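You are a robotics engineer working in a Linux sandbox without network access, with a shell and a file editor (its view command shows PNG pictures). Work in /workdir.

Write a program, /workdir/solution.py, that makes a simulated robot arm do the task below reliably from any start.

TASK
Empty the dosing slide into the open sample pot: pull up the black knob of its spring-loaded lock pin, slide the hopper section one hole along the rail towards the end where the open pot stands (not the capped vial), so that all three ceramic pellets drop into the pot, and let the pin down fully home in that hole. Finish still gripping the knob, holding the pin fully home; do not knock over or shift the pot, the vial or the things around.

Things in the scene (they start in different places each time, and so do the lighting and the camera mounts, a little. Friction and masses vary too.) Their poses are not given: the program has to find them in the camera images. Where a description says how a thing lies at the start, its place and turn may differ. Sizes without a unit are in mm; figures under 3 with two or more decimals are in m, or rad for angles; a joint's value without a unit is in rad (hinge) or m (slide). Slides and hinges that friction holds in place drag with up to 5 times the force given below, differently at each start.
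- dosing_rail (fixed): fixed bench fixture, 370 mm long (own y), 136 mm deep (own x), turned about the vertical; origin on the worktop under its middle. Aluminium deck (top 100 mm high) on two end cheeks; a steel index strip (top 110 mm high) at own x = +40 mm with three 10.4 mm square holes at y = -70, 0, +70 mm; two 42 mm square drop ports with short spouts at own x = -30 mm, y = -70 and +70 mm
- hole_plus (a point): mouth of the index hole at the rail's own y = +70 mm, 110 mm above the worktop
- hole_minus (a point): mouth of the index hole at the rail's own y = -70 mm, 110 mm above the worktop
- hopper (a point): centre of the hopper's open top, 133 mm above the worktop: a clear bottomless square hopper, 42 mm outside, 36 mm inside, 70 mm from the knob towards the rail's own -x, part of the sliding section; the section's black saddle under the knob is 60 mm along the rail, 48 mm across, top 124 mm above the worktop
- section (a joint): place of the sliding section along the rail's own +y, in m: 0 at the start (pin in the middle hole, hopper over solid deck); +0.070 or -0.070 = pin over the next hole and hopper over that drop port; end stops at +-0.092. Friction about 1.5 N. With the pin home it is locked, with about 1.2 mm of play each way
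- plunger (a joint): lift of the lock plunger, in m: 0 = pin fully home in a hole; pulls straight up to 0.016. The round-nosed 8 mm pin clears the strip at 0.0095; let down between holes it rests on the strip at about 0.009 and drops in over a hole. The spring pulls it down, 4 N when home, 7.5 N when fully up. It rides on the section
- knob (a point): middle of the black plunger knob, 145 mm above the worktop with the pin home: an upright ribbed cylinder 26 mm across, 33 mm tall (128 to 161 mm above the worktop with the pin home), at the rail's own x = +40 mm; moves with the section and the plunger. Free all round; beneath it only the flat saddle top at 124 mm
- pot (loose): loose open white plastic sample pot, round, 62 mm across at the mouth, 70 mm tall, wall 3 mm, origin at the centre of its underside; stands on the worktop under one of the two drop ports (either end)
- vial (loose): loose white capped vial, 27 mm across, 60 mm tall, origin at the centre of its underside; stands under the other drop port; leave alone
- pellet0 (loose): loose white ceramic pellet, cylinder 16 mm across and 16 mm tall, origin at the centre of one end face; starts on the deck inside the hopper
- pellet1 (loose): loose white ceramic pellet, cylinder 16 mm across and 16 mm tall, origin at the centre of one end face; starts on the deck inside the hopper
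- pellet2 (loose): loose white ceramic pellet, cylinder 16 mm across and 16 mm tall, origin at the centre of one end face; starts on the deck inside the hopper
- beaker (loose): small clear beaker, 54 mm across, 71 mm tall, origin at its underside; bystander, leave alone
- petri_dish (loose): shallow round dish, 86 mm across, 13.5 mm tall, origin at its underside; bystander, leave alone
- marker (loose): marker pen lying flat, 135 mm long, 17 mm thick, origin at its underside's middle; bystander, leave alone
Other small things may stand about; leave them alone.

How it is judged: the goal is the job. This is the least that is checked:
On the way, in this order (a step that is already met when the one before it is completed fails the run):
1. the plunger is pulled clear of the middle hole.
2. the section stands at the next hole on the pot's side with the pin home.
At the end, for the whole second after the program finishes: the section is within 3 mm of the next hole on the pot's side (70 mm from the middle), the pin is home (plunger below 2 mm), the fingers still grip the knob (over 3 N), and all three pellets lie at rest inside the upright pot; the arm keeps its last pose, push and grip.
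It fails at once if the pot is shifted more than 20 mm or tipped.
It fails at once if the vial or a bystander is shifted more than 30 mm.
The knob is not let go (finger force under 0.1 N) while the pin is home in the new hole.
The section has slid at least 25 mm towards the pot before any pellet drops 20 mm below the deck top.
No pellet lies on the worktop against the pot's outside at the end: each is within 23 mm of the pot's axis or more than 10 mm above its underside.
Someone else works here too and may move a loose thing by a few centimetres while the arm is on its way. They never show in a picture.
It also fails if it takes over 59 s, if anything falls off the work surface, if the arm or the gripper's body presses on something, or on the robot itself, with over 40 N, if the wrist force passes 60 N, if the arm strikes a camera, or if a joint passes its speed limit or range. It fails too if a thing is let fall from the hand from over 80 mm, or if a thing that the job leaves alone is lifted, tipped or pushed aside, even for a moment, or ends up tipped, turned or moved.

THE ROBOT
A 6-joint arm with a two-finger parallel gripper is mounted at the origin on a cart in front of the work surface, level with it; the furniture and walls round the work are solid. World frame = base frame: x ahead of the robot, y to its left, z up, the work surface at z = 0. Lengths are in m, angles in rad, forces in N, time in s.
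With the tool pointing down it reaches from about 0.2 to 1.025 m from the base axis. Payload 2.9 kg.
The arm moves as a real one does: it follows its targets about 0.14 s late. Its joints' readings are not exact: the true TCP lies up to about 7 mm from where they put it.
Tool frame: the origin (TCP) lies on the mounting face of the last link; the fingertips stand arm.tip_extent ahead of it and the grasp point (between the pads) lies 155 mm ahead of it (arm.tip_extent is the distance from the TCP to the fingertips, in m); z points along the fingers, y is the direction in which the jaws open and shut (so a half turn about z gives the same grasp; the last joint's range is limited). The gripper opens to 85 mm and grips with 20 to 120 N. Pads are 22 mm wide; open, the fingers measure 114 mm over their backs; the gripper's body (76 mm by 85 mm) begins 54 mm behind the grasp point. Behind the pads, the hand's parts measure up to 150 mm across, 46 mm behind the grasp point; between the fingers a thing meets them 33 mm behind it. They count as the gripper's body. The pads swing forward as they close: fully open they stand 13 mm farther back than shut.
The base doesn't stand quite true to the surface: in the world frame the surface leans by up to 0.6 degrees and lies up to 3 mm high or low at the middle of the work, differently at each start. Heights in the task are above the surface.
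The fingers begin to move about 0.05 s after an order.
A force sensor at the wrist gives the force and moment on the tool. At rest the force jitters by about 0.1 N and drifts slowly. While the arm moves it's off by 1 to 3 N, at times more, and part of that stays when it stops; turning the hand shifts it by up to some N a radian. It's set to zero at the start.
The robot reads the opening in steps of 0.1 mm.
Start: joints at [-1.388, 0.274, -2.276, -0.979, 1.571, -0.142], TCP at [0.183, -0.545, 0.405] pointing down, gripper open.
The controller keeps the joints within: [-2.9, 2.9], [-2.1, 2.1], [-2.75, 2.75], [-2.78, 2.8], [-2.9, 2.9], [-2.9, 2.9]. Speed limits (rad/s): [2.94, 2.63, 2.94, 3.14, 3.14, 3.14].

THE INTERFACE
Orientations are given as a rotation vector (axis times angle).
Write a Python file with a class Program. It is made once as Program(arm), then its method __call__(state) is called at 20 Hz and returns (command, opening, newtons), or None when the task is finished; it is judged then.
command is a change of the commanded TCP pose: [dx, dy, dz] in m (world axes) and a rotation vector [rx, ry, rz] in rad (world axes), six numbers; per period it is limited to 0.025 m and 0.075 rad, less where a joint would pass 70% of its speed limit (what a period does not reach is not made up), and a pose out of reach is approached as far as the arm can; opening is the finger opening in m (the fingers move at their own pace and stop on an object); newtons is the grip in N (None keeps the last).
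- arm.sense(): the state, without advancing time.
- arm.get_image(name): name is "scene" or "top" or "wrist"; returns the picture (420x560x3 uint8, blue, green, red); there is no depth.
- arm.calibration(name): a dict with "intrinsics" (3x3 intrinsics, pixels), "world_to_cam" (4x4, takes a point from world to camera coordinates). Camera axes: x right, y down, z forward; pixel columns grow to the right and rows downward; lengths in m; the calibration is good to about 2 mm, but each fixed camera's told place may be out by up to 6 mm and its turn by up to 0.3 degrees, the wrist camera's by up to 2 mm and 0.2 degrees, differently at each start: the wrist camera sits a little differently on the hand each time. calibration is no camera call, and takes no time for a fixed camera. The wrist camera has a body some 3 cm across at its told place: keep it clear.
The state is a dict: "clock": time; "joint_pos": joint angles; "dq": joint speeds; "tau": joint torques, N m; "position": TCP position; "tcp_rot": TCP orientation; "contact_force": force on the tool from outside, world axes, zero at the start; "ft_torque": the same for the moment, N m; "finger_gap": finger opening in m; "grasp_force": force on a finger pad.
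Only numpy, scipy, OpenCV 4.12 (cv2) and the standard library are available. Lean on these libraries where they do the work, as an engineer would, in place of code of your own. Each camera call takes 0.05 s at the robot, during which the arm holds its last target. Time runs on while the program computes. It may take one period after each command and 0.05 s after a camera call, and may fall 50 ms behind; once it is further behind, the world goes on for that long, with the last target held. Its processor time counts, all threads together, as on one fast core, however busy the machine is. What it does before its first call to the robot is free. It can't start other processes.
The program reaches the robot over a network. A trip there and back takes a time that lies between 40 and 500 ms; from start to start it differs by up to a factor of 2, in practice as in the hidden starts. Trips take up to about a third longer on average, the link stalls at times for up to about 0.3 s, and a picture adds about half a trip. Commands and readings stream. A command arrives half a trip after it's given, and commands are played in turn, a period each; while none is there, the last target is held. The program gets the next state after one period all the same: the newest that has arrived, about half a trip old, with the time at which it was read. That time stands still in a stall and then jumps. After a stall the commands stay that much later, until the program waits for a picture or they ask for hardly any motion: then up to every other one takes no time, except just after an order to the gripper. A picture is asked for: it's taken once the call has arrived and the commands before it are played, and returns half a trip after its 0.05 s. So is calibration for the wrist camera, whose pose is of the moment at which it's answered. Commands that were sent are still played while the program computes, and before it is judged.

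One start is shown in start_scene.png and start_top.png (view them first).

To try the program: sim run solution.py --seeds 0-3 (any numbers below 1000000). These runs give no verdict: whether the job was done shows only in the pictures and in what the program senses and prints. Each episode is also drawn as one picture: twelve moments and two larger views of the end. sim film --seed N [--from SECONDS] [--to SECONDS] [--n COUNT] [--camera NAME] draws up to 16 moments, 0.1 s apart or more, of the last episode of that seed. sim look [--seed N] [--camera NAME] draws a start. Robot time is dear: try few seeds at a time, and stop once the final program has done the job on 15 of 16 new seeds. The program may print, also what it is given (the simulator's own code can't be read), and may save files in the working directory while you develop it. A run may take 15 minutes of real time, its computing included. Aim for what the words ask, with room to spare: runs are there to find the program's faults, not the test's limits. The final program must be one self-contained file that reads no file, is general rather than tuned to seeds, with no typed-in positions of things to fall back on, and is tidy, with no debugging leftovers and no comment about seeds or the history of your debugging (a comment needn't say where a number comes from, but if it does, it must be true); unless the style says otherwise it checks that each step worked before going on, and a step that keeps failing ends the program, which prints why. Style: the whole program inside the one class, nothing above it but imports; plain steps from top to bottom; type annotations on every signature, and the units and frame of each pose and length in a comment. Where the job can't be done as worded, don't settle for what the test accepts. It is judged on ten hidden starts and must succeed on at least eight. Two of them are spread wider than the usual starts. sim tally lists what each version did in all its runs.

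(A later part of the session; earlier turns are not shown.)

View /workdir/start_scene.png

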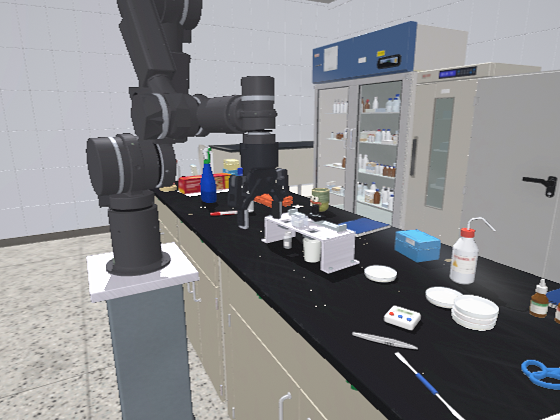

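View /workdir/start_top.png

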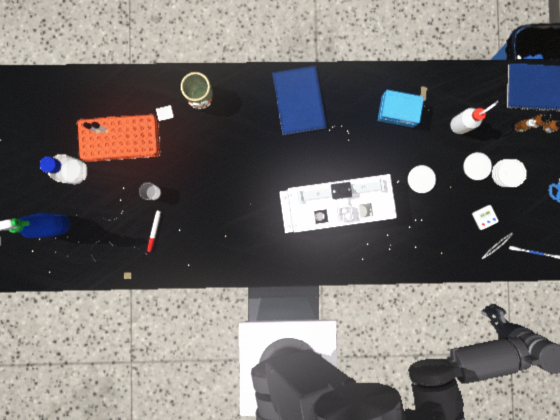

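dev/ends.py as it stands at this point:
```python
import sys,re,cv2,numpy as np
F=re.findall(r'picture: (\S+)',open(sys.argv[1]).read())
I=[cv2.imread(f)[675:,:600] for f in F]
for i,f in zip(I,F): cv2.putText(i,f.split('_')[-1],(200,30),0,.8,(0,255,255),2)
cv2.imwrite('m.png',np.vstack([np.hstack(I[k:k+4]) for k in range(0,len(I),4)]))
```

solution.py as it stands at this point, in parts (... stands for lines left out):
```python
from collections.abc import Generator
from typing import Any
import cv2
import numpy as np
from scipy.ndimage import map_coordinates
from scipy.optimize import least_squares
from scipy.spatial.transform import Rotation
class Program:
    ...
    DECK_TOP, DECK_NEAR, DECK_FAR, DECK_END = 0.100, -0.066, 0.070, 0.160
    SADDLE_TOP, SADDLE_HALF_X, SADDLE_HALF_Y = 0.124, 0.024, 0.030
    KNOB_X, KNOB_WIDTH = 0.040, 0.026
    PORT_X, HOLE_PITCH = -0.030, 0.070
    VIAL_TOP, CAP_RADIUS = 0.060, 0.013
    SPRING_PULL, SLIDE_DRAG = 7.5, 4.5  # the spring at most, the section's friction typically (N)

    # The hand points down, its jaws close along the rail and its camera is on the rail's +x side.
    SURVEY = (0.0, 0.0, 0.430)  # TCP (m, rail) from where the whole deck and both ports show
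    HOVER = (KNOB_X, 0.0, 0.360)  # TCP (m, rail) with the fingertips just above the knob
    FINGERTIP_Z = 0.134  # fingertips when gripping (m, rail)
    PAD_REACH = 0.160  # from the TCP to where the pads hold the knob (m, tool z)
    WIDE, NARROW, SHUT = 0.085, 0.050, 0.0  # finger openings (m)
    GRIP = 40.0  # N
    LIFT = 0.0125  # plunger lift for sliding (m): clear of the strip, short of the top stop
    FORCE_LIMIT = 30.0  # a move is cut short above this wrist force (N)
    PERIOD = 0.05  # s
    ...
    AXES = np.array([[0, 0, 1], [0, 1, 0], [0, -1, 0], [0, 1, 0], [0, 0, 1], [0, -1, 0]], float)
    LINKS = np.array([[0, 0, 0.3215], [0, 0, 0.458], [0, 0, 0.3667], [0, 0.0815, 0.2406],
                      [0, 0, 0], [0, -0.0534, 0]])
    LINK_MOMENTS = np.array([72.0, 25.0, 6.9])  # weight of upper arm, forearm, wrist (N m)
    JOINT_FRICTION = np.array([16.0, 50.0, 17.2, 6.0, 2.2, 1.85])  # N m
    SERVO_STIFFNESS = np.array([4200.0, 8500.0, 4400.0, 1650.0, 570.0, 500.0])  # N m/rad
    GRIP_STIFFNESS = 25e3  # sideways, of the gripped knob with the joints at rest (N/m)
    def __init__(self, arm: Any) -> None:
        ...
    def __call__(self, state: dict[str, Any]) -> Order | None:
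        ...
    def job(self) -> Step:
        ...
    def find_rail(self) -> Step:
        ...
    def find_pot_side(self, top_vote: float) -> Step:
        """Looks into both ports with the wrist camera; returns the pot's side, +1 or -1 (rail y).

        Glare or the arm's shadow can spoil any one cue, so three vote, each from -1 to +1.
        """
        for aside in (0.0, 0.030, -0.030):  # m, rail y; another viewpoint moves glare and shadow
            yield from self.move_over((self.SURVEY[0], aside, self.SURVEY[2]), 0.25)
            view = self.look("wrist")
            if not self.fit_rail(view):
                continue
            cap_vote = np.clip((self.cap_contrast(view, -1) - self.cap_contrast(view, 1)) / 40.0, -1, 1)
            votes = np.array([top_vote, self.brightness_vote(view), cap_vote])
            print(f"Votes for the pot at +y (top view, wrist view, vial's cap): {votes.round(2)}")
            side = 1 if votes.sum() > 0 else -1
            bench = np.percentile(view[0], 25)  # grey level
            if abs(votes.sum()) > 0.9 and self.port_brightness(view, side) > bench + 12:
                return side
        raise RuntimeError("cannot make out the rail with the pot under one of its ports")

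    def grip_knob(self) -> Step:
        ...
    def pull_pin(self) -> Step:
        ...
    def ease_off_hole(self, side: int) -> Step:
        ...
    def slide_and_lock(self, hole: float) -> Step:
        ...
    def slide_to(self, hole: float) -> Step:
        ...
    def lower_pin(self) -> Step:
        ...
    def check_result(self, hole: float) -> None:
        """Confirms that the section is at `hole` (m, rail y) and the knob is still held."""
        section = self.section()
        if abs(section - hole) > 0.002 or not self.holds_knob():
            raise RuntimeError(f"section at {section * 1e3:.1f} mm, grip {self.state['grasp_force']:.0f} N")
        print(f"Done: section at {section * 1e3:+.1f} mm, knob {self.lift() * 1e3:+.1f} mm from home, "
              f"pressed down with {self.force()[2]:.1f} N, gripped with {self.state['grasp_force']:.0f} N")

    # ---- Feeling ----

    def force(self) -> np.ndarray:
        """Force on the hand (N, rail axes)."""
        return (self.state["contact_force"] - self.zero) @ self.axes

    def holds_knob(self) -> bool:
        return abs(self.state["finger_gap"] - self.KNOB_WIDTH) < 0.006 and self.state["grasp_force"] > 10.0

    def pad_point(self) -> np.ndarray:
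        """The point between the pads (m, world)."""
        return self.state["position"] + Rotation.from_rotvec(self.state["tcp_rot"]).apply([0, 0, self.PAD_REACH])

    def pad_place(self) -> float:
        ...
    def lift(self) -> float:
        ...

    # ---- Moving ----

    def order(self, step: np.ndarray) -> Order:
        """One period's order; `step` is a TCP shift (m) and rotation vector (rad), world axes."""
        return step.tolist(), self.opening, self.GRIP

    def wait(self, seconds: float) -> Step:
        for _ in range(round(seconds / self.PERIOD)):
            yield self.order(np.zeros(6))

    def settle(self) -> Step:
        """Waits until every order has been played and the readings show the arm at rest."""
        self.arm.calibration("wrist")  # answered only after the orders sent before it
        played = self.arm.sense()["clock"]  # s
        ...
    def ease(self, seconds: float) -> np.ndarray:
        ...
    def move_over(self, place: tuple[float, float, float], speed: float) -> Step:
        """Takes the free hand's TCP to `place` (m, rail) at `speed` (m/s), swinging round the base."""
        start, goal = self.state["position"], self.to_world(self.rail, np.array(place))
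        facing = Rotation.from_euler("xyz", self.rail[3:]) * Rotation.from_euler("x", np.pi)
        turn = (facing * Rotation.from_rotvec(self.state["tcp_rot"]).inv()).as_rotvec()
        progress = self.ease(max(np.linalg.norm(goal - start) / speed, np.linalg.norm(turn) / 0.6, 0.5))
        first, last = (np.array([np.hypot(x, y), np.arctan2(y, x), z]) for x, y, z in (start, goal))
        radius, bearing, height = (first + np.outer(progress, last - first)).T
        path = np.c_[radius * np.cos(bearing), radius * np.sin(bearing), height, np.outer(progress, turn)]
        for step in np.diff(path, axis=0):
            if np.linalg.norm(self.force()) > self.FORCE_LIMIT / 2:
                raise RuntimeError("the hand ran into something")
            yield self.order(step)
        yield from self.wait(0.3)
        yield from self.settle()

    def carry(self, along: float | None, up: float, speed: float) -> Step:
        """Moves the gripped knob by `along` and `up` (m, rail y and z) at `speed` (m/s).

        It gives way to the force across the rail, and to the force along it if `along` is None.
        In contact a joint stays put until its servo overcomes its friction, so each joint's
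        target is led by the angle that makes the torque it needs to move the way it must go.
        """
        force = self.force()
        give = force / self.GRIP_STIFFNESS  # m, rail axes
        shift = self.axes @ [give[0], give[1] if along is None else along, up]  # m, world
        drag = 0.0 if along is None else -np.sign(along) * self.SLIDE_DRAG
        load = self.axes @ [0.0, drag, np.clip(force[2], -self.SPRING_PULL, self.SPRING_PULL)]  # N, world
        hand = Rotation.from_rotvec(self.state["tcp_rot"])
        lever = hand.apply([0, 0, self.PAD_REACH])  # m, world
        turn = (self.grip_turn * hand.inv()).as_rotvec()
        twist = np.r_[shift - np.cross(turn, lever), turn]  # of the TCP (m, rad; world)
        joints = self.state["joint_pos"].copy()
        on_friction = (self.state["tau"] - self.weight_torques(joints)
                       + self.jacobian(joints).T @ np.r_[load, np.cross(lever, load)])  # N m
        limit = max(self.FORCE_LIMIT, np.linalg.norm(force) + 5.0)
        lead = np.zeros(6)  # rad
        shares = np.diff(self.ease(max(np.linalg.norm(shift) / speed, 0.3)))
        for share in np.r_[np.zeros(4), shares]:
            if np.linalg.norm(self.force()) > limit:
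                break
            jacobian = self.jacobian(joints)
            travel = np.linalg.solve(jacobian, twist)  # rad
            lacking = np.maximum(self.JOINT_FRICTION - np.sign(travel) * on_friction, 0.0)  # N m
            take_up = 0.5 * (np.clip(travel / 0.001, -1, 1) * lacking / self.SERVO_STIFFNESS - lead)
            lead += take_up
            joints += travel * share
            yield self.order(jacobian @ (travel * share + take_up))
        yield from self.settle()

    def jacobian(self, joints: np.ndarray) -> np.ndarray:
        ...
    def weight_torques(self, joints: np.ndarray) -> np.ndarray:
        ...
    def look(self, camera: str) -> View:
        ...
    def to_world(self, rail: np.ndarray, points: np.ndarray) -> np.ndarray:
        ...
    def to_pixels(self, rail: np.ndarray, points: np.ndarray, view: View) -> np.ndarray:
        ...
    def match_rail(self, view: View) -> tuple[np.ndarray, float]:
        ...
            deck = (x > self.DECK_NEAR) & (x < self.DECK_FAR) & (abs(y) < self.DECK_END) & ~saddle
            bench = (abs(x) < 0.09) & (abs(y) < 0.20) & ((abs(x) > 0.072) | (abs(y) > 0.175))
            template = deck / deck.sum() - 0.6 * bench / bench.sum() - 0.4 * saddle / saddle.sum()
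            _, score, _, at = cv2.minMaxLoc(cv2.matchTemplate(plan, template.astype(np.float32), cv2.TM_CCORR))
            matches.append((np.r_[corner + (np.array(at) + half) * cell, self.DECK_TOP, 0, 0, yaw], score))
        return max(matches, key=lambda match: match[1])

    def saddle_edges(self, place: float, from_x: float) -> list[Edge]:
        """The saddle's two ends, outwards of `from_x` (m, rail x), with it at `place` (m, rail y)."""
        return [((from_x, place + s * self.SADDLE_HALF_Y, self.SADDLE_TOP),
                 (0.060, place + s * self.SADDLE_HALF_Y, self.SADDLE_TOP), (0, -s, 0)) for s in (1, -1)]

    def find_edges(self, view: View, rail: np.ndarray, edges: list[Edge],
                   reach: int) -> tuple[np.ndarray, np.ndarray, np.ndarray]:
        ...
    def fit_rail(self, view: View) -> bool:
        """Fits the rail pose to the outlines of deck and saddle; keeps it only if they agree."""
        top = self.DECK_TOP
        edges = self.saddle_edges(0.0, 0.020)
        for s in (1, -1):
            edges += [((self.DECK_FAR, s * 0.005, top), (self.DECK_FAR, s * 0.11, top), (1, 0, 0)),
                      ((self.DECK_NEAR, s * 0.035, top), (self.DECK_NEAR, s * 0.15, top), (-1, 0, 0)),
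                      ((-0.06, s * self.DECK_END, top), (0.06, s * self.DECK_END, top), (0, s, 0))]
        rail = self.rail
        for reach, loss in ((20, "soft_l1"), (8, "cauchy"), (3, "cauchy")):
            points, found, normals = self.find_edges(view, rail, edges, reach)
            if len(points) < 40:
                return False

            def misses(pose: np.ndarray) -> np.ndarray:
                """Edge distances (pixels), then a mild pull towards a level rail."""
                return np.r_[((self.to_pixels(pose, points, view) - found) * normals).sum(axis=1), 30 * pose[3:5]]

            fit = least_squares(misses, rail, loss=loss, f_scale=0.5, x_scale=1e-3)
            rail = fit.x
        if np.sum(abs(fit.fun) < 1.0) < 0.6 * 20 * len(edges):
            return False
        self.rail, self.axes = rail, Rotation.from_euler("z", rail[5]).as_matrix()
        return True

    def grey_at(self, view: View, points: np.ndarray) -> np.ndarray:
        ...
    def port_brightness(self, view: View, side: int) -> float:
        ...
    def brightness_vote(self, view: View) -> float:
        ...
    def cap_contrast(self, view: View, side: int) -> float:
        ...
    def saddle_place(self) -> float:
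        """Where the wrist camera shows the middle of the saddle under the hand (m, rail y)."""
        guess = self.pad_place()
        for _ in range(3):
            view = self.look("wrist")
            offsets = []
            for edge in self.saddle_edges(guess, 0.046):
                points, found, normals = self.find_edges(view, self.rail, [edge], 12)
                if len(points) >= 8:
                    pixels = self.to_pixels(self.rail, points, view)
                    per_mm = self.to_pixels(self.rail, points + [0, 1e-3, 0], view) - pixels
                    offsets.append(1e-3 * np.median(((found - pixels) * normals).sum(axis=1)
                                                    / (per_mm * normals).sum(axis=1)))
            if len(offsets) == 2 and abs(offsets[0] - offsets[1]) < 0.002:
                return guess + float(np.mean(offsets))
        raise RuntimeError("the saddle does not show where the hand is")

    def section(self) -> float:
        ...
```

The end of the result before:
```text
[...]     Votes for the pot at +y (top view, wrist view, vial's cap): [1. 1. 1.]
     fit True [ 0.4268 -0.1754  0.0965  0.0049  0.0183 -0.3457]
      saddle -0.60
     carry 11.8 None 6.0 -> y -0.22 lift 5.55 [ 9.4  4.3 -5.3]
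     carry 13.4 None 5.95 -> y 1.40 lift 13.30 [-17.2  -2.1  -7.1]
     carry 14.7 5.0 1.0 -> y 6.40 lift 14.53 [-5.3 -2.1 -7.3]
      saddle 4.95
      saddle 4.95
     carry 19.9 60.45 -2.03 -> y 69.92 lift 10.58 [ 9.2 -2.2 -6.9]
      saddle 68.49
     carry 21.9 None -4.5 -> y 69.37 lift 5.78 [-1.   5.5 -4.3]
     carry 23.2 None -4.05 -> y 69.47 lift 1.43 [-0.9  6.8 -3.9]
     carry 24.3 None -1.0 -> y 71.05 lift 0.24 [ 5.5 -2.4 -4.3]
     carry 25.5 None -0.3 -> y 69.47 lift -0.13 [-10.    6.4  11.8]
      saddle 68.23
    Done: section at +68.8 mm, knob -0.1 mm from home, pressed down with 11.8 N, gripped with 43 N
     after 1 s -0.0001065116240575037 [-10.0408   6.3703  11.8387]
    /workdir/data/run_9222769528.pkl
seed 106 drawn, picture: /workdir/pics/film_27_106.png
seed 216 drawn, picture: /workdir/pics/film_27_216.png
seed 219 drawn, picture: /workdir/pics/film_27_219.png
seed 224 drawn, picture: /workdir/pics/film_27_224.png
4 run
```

```bash
cd /workdir; python3 - <<'E'
s=open('solution.py').read()
def rep(a,b):
    global s
    assert s.count(a)==1,a
    s=s.replace(a,b)
rep('''            print(f"Votes for the pot at +y (top view, wrist view, vial's cap): {votes.round(2)}")
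''','')
rep('''bench + 12:
''','''bench + 12:
                print(f"Pot on side {side:+d} (votes of top view, wrist view, vial's cap: {votes.round(1)})")
''')
rep("abs(section - hole) > 0.002 or","abs(section - hole) > 0.0025 or")
rep('''            raise RuntimeError(f"section at {section * 1e3:.1f} mm, grip {self.state['grasp_force']:.0f} N")''',
'''            raise RuntimeError(f"the last check failed: section at {section * 1e3:+.1f} mm, "
                               f"grip {self.state['grasp_force']:.0f} N")''')
rep("    SURVEY = (0.0, 0.0, 0.430)  # TCP (m, rail) from where the whole deck and both ports show","    SURVEY_Z = 0.430  # TCP height (m, rail) from which the whole deck and both ports show")
rep("(self.SURVEY[0], aside, self.SURVEY[2])","(0.0, aside, self.SURVEY_Z)")
rep('''    def holds_knob(self) -> bool:
''','''    def holds_knob(self) -> bool:
        """Whether the fingers press on something as wide as the knob."""
''')
rep('''    def wait(self, seconds: float) -> Step:
''','''    def wait(self, seconds: float) -> Step:
        """Holds the last target."""
''')
rep("from_x: float) -> list[Edge]","from_x: float) -> list[Edge]")
rep("        radius, bearing, height = (first + np.outer(progress, last - first)).T\n","        radius, bearing, height = (first + np.outer(progress, last - first)).T  # m, rad, m; world\n")
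rep("        give = force /","        give = force /")
rep("        for share in np.r_[np.zeros(4), shares]:\n","        for share in np.r_[np.zeros(4), shares]:  # four periods to take up the lead first\n")
rep("        top = self.DECK_TOP\n","        top = self.DECK_TOP  # m, rail\n")
rep("            offsets = []\n","            offsets = []  # of each end from where the guess puts it (m, rail y)\n")
rep("        guess = self.pad_place()\n","        guess = self.pad_place()  # m, rail y\n")
open('solution.py','w').write(s)
E
awk 'length>120' solution.py; sed -n 1,215p solution.py; sim run solution.py --seeds 300-307 | tee b1.txt | grep -v drawn;  python3 dev/ends.py b1.txt
```

View /workdir/m.png

```text
from collections.abc import Generator
from typing import Any

import cv2
import numpy as np
from scipy.ndimage import map_coordinates
from scipy.optimize import least_squares
from scipy.spatial.transform import Rotation


class Program:
    """Empties the dosing slide into the open pot; `job` lists the steps.

    Units are m, rad, N and s unless marked. "World" is the base frame as the joint readings give
    it. "Rail" has its origin on the worktop under the rail's middle, x towards the knob, y along
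    the rail and z up. A rail pose is six numbers: the world position of the rail point
    (0, 0, DECK_TOP), then the rail's roll, pitch and yaw about the world axes.
    """

    Order = tuple[list[float], float, float]  # TCP step (m, rad; world), opening (m), grip (N)
    Step = Generator[Order, None, Any]
    View = tuple[np.ndarray, np.ndarray]  # grey picture, 3x4 matrix from world (m) to pixels
    Edge = tuple[tuple, tuple, tuple]  # two ends (m, rail), direction of the dark side (rail)

    # The fixture (m, rail). The deck's outline and the vial's cap were measured in wrist pictures.
    DECK_TOP, DECK_NEAR, DECK_FAR, DECK_END = 0.100, -0.066, 0.070, 0.160
    SADDLE_TOP, SADDLE_HALF_X, SADDLE_HALF_Y = 0.124, 0.024, 0.030
    KNOB_X, KNOB_WIDTH = 0.040, 0.026
    PORT_X, HOLE_PITCH = -0.030, 0.070
    VIAL_TOP, CAP_RADIUS = 0.060, 0.013
    SPRING_PULL, SLIDE_DRAG = 7.5, 4.5  # the spring at most, the section's friction typically (N)

    # The hand points down, its jaws close along the rail and its camera is on the rail's +x side.
    SURVEY_Z = 0.430  # TCP height (m, rail) from which the whole deck and both ports show
    HOVER = (KNOB_X, 0.0, 0.360)  # TCP (m, rail) with the fingertips just above the knob
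    FINGERTIP_Z = 0.134  # fingertips when gripping (m, rail)
    PAD_REACH = 0.160  # from the TCP to where the pads hold the knob (m, tool z)
    WIDE, NARROW, SHUT = 0.085, 0.050, 0.0  # finger openings (m)
    GRIP = 40.0  # N
    LIFT = 0.0125  # plunger lift for sliding (m): clear of the strip, short of the top stop
    FORCE_LIMIT = 30.0  # a move is cut short above this wrist force (N)
    PERIOD = 0.05  # s

    # The arm, fitted to its own readings. Each axis and link (m) is in its joint's frame.
    AXES = np.array([[0, 0, 1], [0, 1, 0], [0, -1, 0], [0, 1, 0], [0, 0, 1], [0, -1, 0]], float)
    LINKS = np.array([[0, 0, 0.3215], [0, 0, 0.458], [0, 0, 0.3667], [0, 0.0815, 0.2406],
                      [0, 0, 0], [0, -0.0534, 0]])
    LINK_MOMENTS = np.array([72.0, 25.0, 6.9])  # weight of upper arm, forearm, wrist (N m)
    JOINT_FRICTION = np.array([16.0, 50.0, 17.2, 6.0, 2.2, 1.85])  # N m
    SERVO_STIFFNESS = np.array([4200.0, 8500.0, 4400.0, 1650.0, 570.0, 500.0])  # N m/rad
    GRIP_STIFFNESS = 25e3  # sideways, of the gripped knob with the joints at rest (N/m)

    def __init__(self, arm: Any) -> None:
        self.arm = arm
        self.state: dict[str, Any] = {}
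        self.opening = self.WIDE
        self.rail = np.zeros(6)  # rail pose, once found
        self.axes = np.eye(3)  # columns: the rail's axes, levelled (world)
        self.zero = np.zeros(3)  # wrist reading with the hand free (N, world)
        self.saddle_start = 0.0  # saddle as seen with the pin in the middle hole (m, rail y)
        self.home_z = 0.0  # height of the pads with the pin home (m, world)
        self.grip_turn = Rotation.identity()  # the hand's orientation on gripping (world)
        self.steps = self.job()

    def __call__(self, state: dict[str, Any]) -> Order | None:
        self.state = state
        try:
            return next(self.steps, None)
        except RuntimeError as reason:
            print(f"Stopped at {state['clock']:.1f} s: {reason}")
            return None

    # ---- The job ----

    def job(self) -> Step:
        top_vote = yield from self.find_rail()
        side = yield from self.find_pot_side(top_vote)
        hole = side * self.HOLE_PITCH  # m, rail y
        yield from self.grip_knob()
        yield from self.pull_pin()
        yield from self.ease_off_hole(side)
        yield from self.slide_and_lock(hole)
        self.check_result(hole)

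    def find_rail(self) -> Step:
        """Places the rail to about a centimetre with the top camera; returns its vote on the pot."""
        for _ in range(3):
            view = self.look("top")
            self.rail, score = self.match_rail(view)
            if score > 0.45:
                return self.brightness_vote(view)
            yield from self.settle()
        raise RuntimeError("the rail does not show in the top picture")

    def find_pot_side(self, top_vote: float) -> Step:
        """Looks into both ports with the wrist camera; returns the pot's side, +1 or -1 (rail y).

        Glare or the arm's shadow can spoil any one cue, so three vote, each from -1 to +1.
        """
        for aside in (0.0, 0.030, -0.030):  # m, rail y; another viewpoint moves glare and shadow
            yield from self.move_over((0.0, aside, self.SURVEY_Z), 0.25)
            view = self.look("wrist")
            if not self.fit_rail(view):
                continue
            cap_vote = np.clip((self.cap_contrast(view, -1) - self.cap_contrast(view, 1)) / 40.0, -1, 1)
            votes = np.array([top_vote, self.brightness_vote(view), cap_vote])
            side = 1 if votes.sum() > 0 else -1
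            bench = np.percentile(view[0], 25)  # grey level
            if abs(votes.sum()) > 0.9 and self.port_brightness(view, side) > bench + 12:
                print(f"Pot on side {side:+d} (votes of top view, wrist view, vial's cap: {votes.round(1)})")
                return side
        raise RuntimeError("cannot make out the rail with the pot under one of its ports")

    def grip_knob(self) -> Step:
        """Measures the rail from close by, goes down round the knob and closes on it."""
        place = (self.KNOB_X, 0.0, self.FINGERTIP_Z + self.arm.tip_extent)  # TCP (m, rail)
        for _ in range(3):
            self.opening = self.WIDE
            yield from self.move_over(self.HOVER, 0.10)
            if not self.fit_rail(self.look("wrist")):
                continue
            self.opening = self.NARROW
            yield from self.move_over(place, 0.04)
            if np.linalg.norm(self.state["position"] - self.to_world(self.rail, np.array(place))) > 0.004:
                continue
            self.saddle_start = self.saddle_place()
            self.zero = self.state["contact_force"].copy()
            self.opening = self.SHUT
            yield from self.wait(0.6)
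            yield from self.settle()
            if self.holds_knob():
                self.home_z = self.pad_point()[2]
                self.grip_turn = Rotation.from_rotvec(self.state["tcp_rot"])
                return
            self.opening = self.WIDE
            yield from self.wait(0.6)
            yield from self.settle()
        raise RuntimeError("cannot get a grip on the knob")

    def pull_pin(self) -> Step:
        """Raises the knob until the pin is clear and the spring hangs on the fingers."""
        for _ in range(5):
            rise = np.clip(self.LIFT - 0.001 - self.lift(), 0.001, 0.006)  # m; the arm tends to overshoot
            yield from self.carry(None, rise, 0.008)
            if not self.holds_knob():
                raise RuntimeError("the knob slipped out of the fingers")
            if self.lift() > self.LIFT - 0.0017 and self.force()[2] < -2.0:
                return
        raise RuntimeError("the pin does not come up")

    def ease_off_hole(self, side: int) -> Step:
        """Slides a few millimetres, past the pin's play, to prove that the section is free."""
        for _ in range(3):
            rise = 0.001 if self.lift() < self.LIFT + 0.002 else 0.0  # m
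            yield from self.carry(side * 0.005, rise, 0.010)
            if abs(self.force()[1]) > 18.0:
                yield from self.carry(-side * 0.004, rise, 0.010)
            elif side * self.section() > 0.0025:
                return
        raise RuntimeError("the section stays locked with the pin raised")

    def slide_and_lock(self, hole: float) -> Step:
        """Slides the section to `hole` (m, rail y) and lets the pin down into it."""
        for _ in range(2):
            yield from self.slide_to(hole)
            if (yield from self.lower_pin()):
                return
            yield from self.pull_pin()
        raise RuntimeError("the pin does not go home in the new hole")

    def slide_to(self, hole: float) -> Step:
        """Slides, pin raised, until the camera shows the section at `hole` (m, rail y)."""
        miss = hole - self.section()  # m
        for _ in range(5):
            sag = self.LIFT - self.lift()  # m
            if abs(miss) > 0.010:  # stop short: the arm is precise going on, but not turning back
                yield from self.carry(miss - np.sign(miss) * 0.004, sag, 0.018)
            else:
                yield from self.carry(miss, sag if sag > 0.002 else 0.0, 0.010)
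            miss = hole - self.section()
            if abs(miss) < 0.0013:
                return
        if abs(miss) > 0.0025:  # within this, the pin's round nose still finds the hole
            raise RuntimeError(f"the section stays {miss * 1e3:.1f} mm from the hole")

    def lower_pin(self) -> Step:
        """Lowers the knob until it pushes back; returns whether that was at the home height."""
        for _ in range(12):
            yield from self.carry(None, -np.clip(0.7 * self.lift(), 0.0003, 0.0045), 0.008)
            if self.force()[2] > 2.0 and self.lift() < 0.0018:
                return True
            if self.force()[2] > 15.0:
                break
        return False

    def check_result(self, hole: float) -> None:
        """Confirms that the section is at `hole` (m, rail y) and the knob is still held."""
        section = self.section()
        if abs(section - hole) > 0.0025 or not self.holds_knob():
            raise RuntimeError(f"the last check failed: section at {section * 1e3:+.1f} mm, "
                               f"grip {self.state['grasp_force']:.0f} N")
        print(f"Done: section at {section * 1e3:+.1f} mm, knob {self.lift() * 1e3:+.1f} mm from home, "
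              f"pressed down with {self.force()[2]:.1f} N, gripped with {self.state['grasp_force']:.0f} N")

    # ---- Feeling ----

    def force(self) -> np.ndarray:
        """Force on the hand (N, rail axes)."""
        return (self.state["contact_force"] - self.zero) @ self.axes

    def holds_knob(self) -> bool:
        """Whether the fingers press on something as wide as the knob."""
        return abs(self.state["finger_gap"] - self.KNOB_WIDTH) < 0.006 and self.state["grasp_force"] > 10.0

    def pad_point(self) -> np.ndarray:
seed 300: ran (32.51 s, 0.23 s of it while the program computed)
  peaks (forces smoothed over 0.04 s; joint_speed as a share of its limit): {'wrist_N': 18.06, 'joint_speed': 0.24}
  printed:
    Pot on side +1 (votes of top view, wrist view, vial's cap: [1. 1. 1.])
    Done: section at +70.4 mm, knob +0.2 mm from home, pressed down with 10.2 N, gripped with 43 N
seed 301: ran (28.62 s, 0.23 s of it while the program computed)
  peaks (forces smoothed over 0.04 s; joint_speed as a share of its limit): {'wrist_N': 13.97, 'joint_speed': 0.19}
  printed:
    Pot on side +1 (votes of top view, wrist view, vial's cap: [1.  0.9 1. ])
    Done: section at +71.2 mm, knob +0.6 mm from home, pressed down with 5.5 N, gripped with 44 N
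seed 302: ran (38.2 s, 0.23 s of it while the program computed)
  peaks (forces smoothed over 0.04 s; joint_speed as a share of its limit): {'wrist_N': 29.06, 'joint_speed': 0.25}
  printed:
    Pot on side +1 (votes of top view, wrist view, vial's cap: [1. 1. 1.])
    Done: section at +69.9 mm, knob -0.1 mm from home, pressed down with 25.8 N, gripped with 45 N
seed 303: ran (33.27 s, 0.22 s of it while the program computed)
  peaks (forces smoothed over 0.04 s; joint_speed as a share of its limit): {'wrist_N': 16.51, 'joint_speed': 0.25}
  printed:
    Pot on side +1 (votes of top view, wrist view, vial's cap: [1. 1. 1.])
    Done: section at +70.2 mm, knob -0.2 mm from home, pressed down with 10.6 N, gripped with 43 N
seed 304: ran (28.13 s, 0.22 s of it while the program computed)
  peaks (forces smoothed over 0.04 s; joint_speed as a share of its limit): {'wrist_N': 25.93, 'joint_speed': 0.25}
  printed:
    Pot on side +1 (votes of top view, wrist view, vial's cap: [0.9 1.  1. ])
    Done: section at +68.5 mm, knob +0.3 mm from home, pressed down with 16.8 N, gripped with 44 N
seed 305: ran (31.57 s, 0.25 s of it while the program computed)
  peaks (forces smoothed over 0.04 s; joint_speed as a share of its limit): {'wrist_N': 20.16, 'joint_speed': 0.25}
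  printed:
    Pot on side -1 (votes of top view, wrist view, vial's cap: [-1. -1. -1.])
    Done: section at -70.2 mm, knob -0.6 mm from home, pressed down with 18.6 N, gripped with 44 N
seed 306: ran (33.27 s, 0.22 s of it while the program computed)
  peaks (forces smoothed over 0.04 s; joint_speed as a share of its limit): {'wrist_N': 21.26, 'joint_speed': 0.23}
  printed:
    Pot on side +1 (votes of top view, wrist view, vial's cap: [1. 1. 1.])
    Done: section at +70.1 mm, knob +0.9 mm from home, pressed down with 15.5 N, gripped with 44 N
seed 307: ran (34.64 s, 0.21 s of it while the program computed)
  peaks (forces smoothed over 0.04 s; joint_speed as a share of its limit): {'wrist_N': 29.5, 'joint_speed': 0.24}
  printed:
    Pot on side +1 (votes of top view, wrist view, vial's cap: [1. 1. 1.])
    Done: section at +70.2 mm, knob +0.9 mm from home, pressed down with 25.7 N, gripped with 43 N
8 run
```

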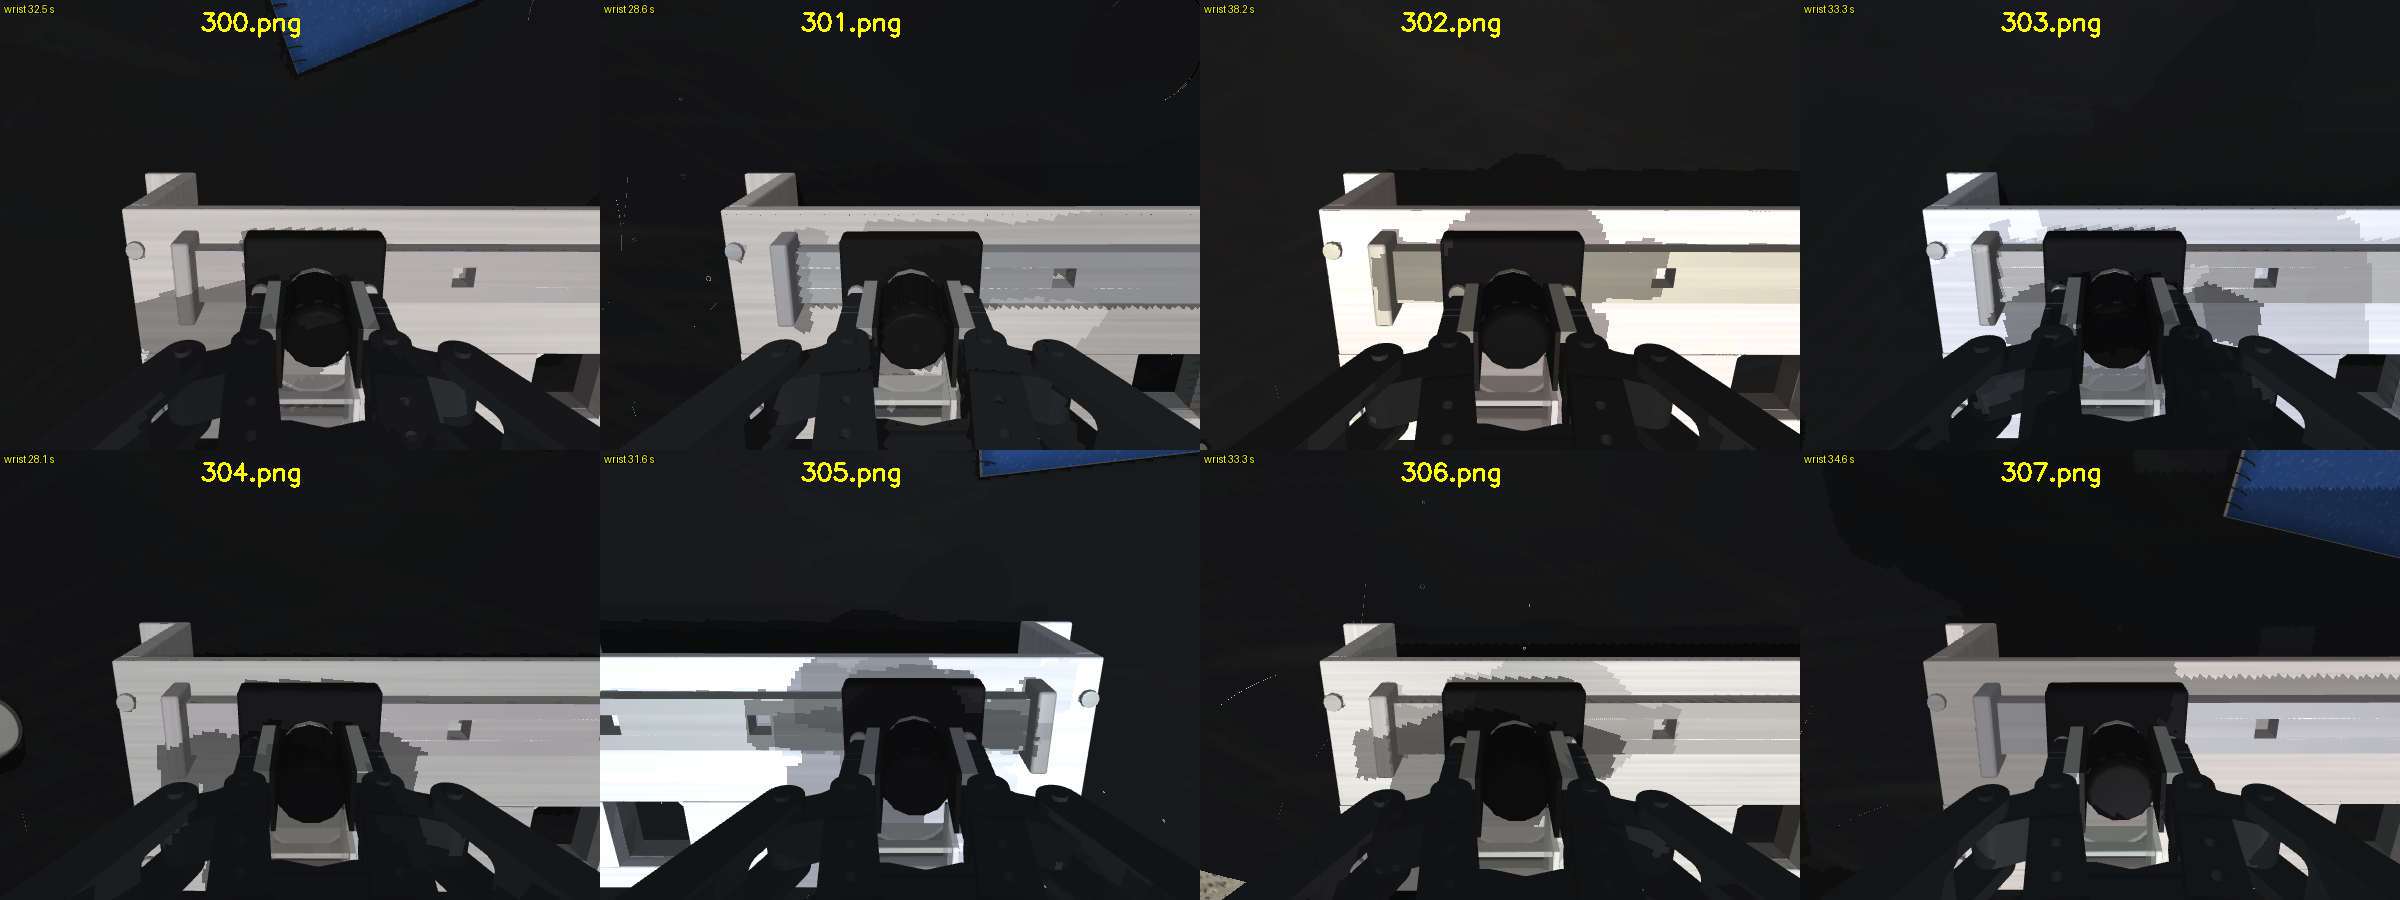

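```bash
cd /workdir; sim run solution.py --seeds 308-315 | tee b2.txt | grep -v drawn;  python3 dev/ends.py b2.txt; sim tally
python3 - <<'E'
import re,cv2,numpy as np
F=re.findall(r'picture: (\S+)',open('b1.txt').read()+open('b2.txt').read())
I=[cv2.imread(f) for f in F]
T=[np.hstack([cv2.resize(i[r+75:r+195,c+100:c+260],None,fx=1.75,fy=1.75,interpolation=cv2.INTER_CUBIC) for r,c in ((0,300),(450,900))]) for i in I]
cv2.imwrite('m2.png',np.vstack([np.hstack(T[k:k+4]) for k in range(0,16,4)]))
E
```

View /workdir/m.png

View /workdir/m2.png

```text
seed 308: ran (30.09 s, 0.26 s of it while the program computed)
  peaks (forces smoothed over 0.04 s; joint_speed as a share of its limit): {'wrist_N': 16.15, 'joint_speed': 0.26}
  printed:
    Pot on side -1 (votes of top view, wrist view, vial's cap: [-1. -1. -1.])
    Done: section at -70.3 mm, knob +0.2 mm from home, pressed down with 4.3 N, gripped with 42 N
seed 309: ran (35.8 s, 0.26 s of it while the program computed)
  peaks (forces smoothed over 0.04 s; joint_speed as a share of its limit): {'wrist_N': 15.82, 'joint_speed': 0.25}
  printed:
    Pot on side -1 (votes of top view, wrist view, vial's cap: [-1. -1. -1.])
    Done: section at -68.6 mm, knob -0.6 mm from home, pressed down with 8.5 N, gripped with 43 N
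seed 310: ran (30.42 s, 0.27 s of it while the program computed)
  peaks (forces smoothed over 0.04 s; joint_speed as a share of its limit): {'wrist_N': 28.56, 'joint_speed': 0.27}
  printed:
    Pot on side -1 (votes of top view, wrist view, vial's cap: [-1. -1. -1.])
    Done: section at -70.2 mm, knob +0.6 mm from home, pressed down with 25.2 N, gripped with 45 N
seed 311: ran (37.27 s, 0.27 s of it while the program computed)
  peaks (forces smoothed over 0.04 s; joint_speed as a share of its limit): {'wrist_N': 11.22, 'joint_speed': 0.24}
  printed:
    Pot on side -1 (votes of top view, wrist view, vial's cap: [-1. -1. -1.])
    Done: section at -70.3 mm, knob +0.3 mm from home, pressed down with 7.4 N, gripped with 43 N
seed 312: ran (31.38 s, 0.24 s of it while the program computed)
  peaks (forces smoothed over 0.04 s; joint_speed as a share of its limit): {'wrist_N': 17.35, 'joint_speed': 0.25}
  printed:
    Pot on side -1 (votes of top view, wrist view, vial's cap: [-1.  -0.7 -1. ])
    Done: section at -70.6 mm, knob +0.9 mm from home, pressed down with 8.3 N, gripped with 43 N
seed 313: ran (31.27 s, 0.23 s of it while the program computed)
  peaks (forces smoothed over 0.04 s; joint_speed as a share of its limit): {'wrist_N': 28.86, 'joint_speed': 0.24}
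  printed:
    Pot on side +1 (votes of top view, wrist view, vial's cap: [1. 1. 1.])
    Done: section at +69.9 mm, knob -0.2 mm from home, pressed down with 27.1 N, gripped with 45 N
seed 314: ran (30.53 s, 0.21 s of it while the program computed)
  peaks (forces smoothed over 0.04 s; joint_speed as a share of its limit): {'wrist_N': 16.27, 'joint_speed': 0.24}
  printed:
    Pot on side -1 (votes of top view, wrist view, vial's cap: [-0.8 -0.9 -1. ])
    Done: section at -70.3 mm, knob -0.1 mm from home, pressed down with 3.2 N, gripped with 43 N
seed 315: ran (30.72 s, 0.23 s of it while the program computed)
  peaks (forces smoothed over 0.04 s; joint_speed as a share of its limit): {'wrist_N': 23.08, 'joint_speed': 0.25}
  printed:
    Pot on side +1 (votes of top view, wrist view, vial's cap: [1.  0.6 1. ])
    Done: section at +70.1 mm, knob +0.3 mm from home, pressed down with 21.2 N, gripped with 45 N
8 run
version 1, dev/probe.py: 1 runs, on seeds 1; peak wrist force 0 N, highest fall 0 mm, largest shift of a thing to be left alone 0 mm
version 2, dev/p2.py: 3 runs, on seeds 1-3; peak wrist force 1 N, highest fall 0 mm, largest shift of a thing to be left alone 0 mm
version 3, dev/t.py: 2 runs, on seeds 1-2; peak wrist force 47 N, highest fall 74 mm, largest shift of a thing to be left alone 1 mm
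version 4, dev/t.py: 2 runs, on seeds 1-2; peak wrist force 24 N, highest fall 68 mm, largest shift of a thing to be left alone 2 mm
version 5, dev/t.py: 4 runs, on seeds 1,6,9,11; peak wrist force 27 N, highest fall 74 mm, largest shift of a thing to be left alone 2 mm
version 6, solution.py: 8 runs, on seeds 100-107; peak wrist force 24 N, highest fall 75 mm, largest shift of a thing to be left alone 2 mm
version 7, dev/t.py: 3 runs, on seeds 100,103,106; peak wrist force 2 N, highest fall 0 mm, largest shift of a thing to be left alone 0 mm
version 8, dev/t.py: 4 runs, on seeds 106,216,219,224; peak wrist force 21 N, highest fall 70 mm, largest shift of a thing to be left alone 1 mm
version 9, solution.py as it stands: 16 runs, on seeds 300-315; peak wrist force 30 N, highest fall 76 mm, largest shift of a thing to be left alone 2 mm
```

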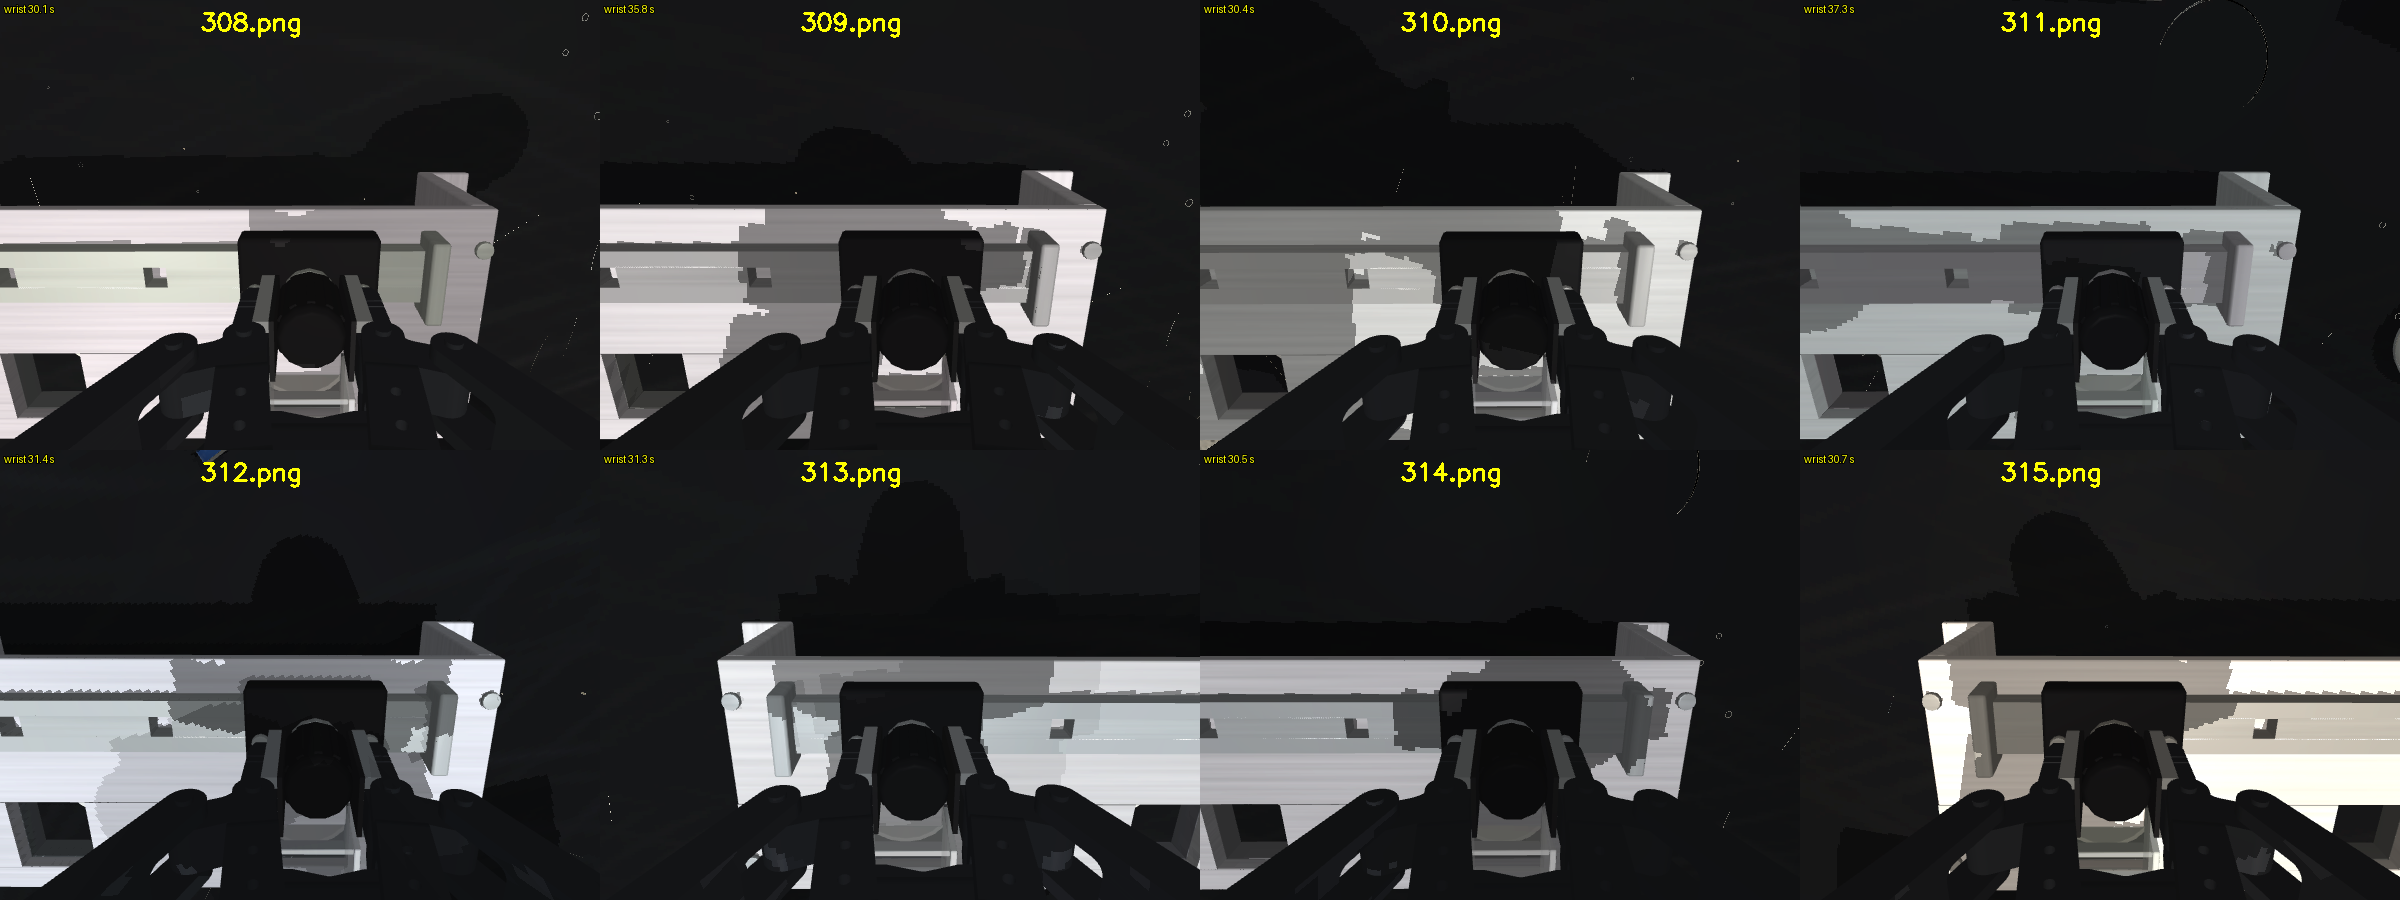

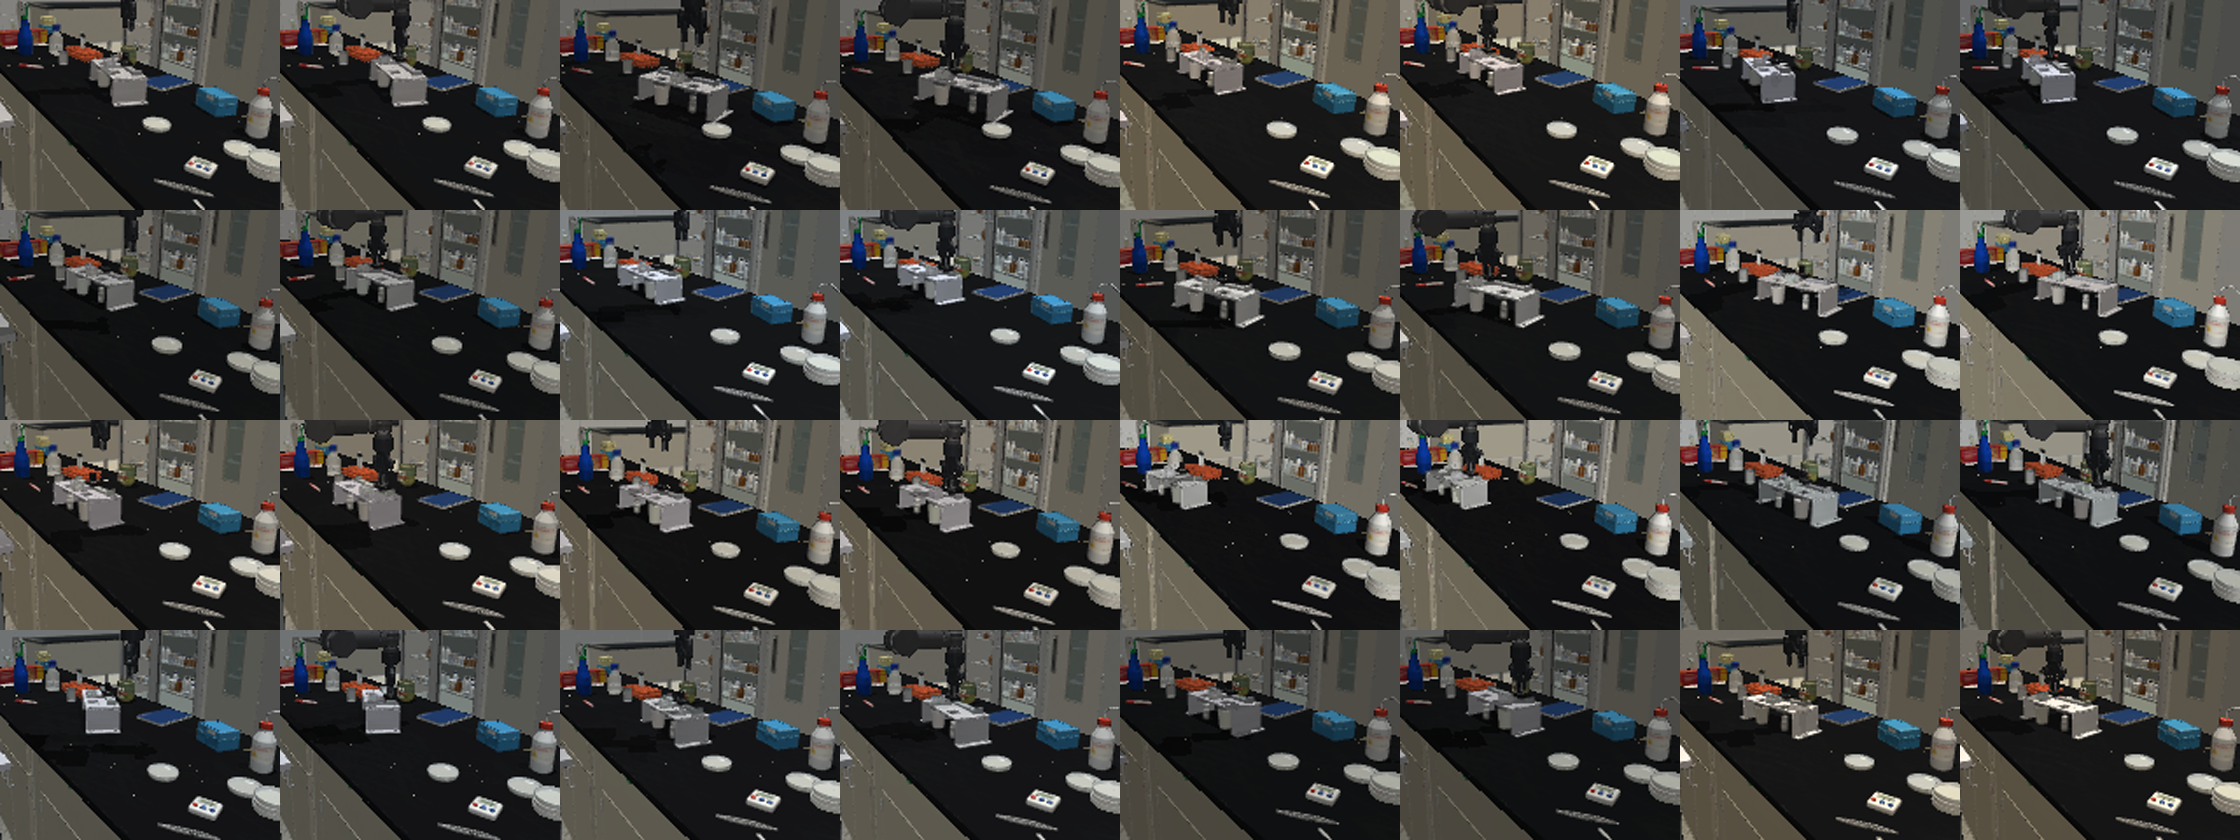

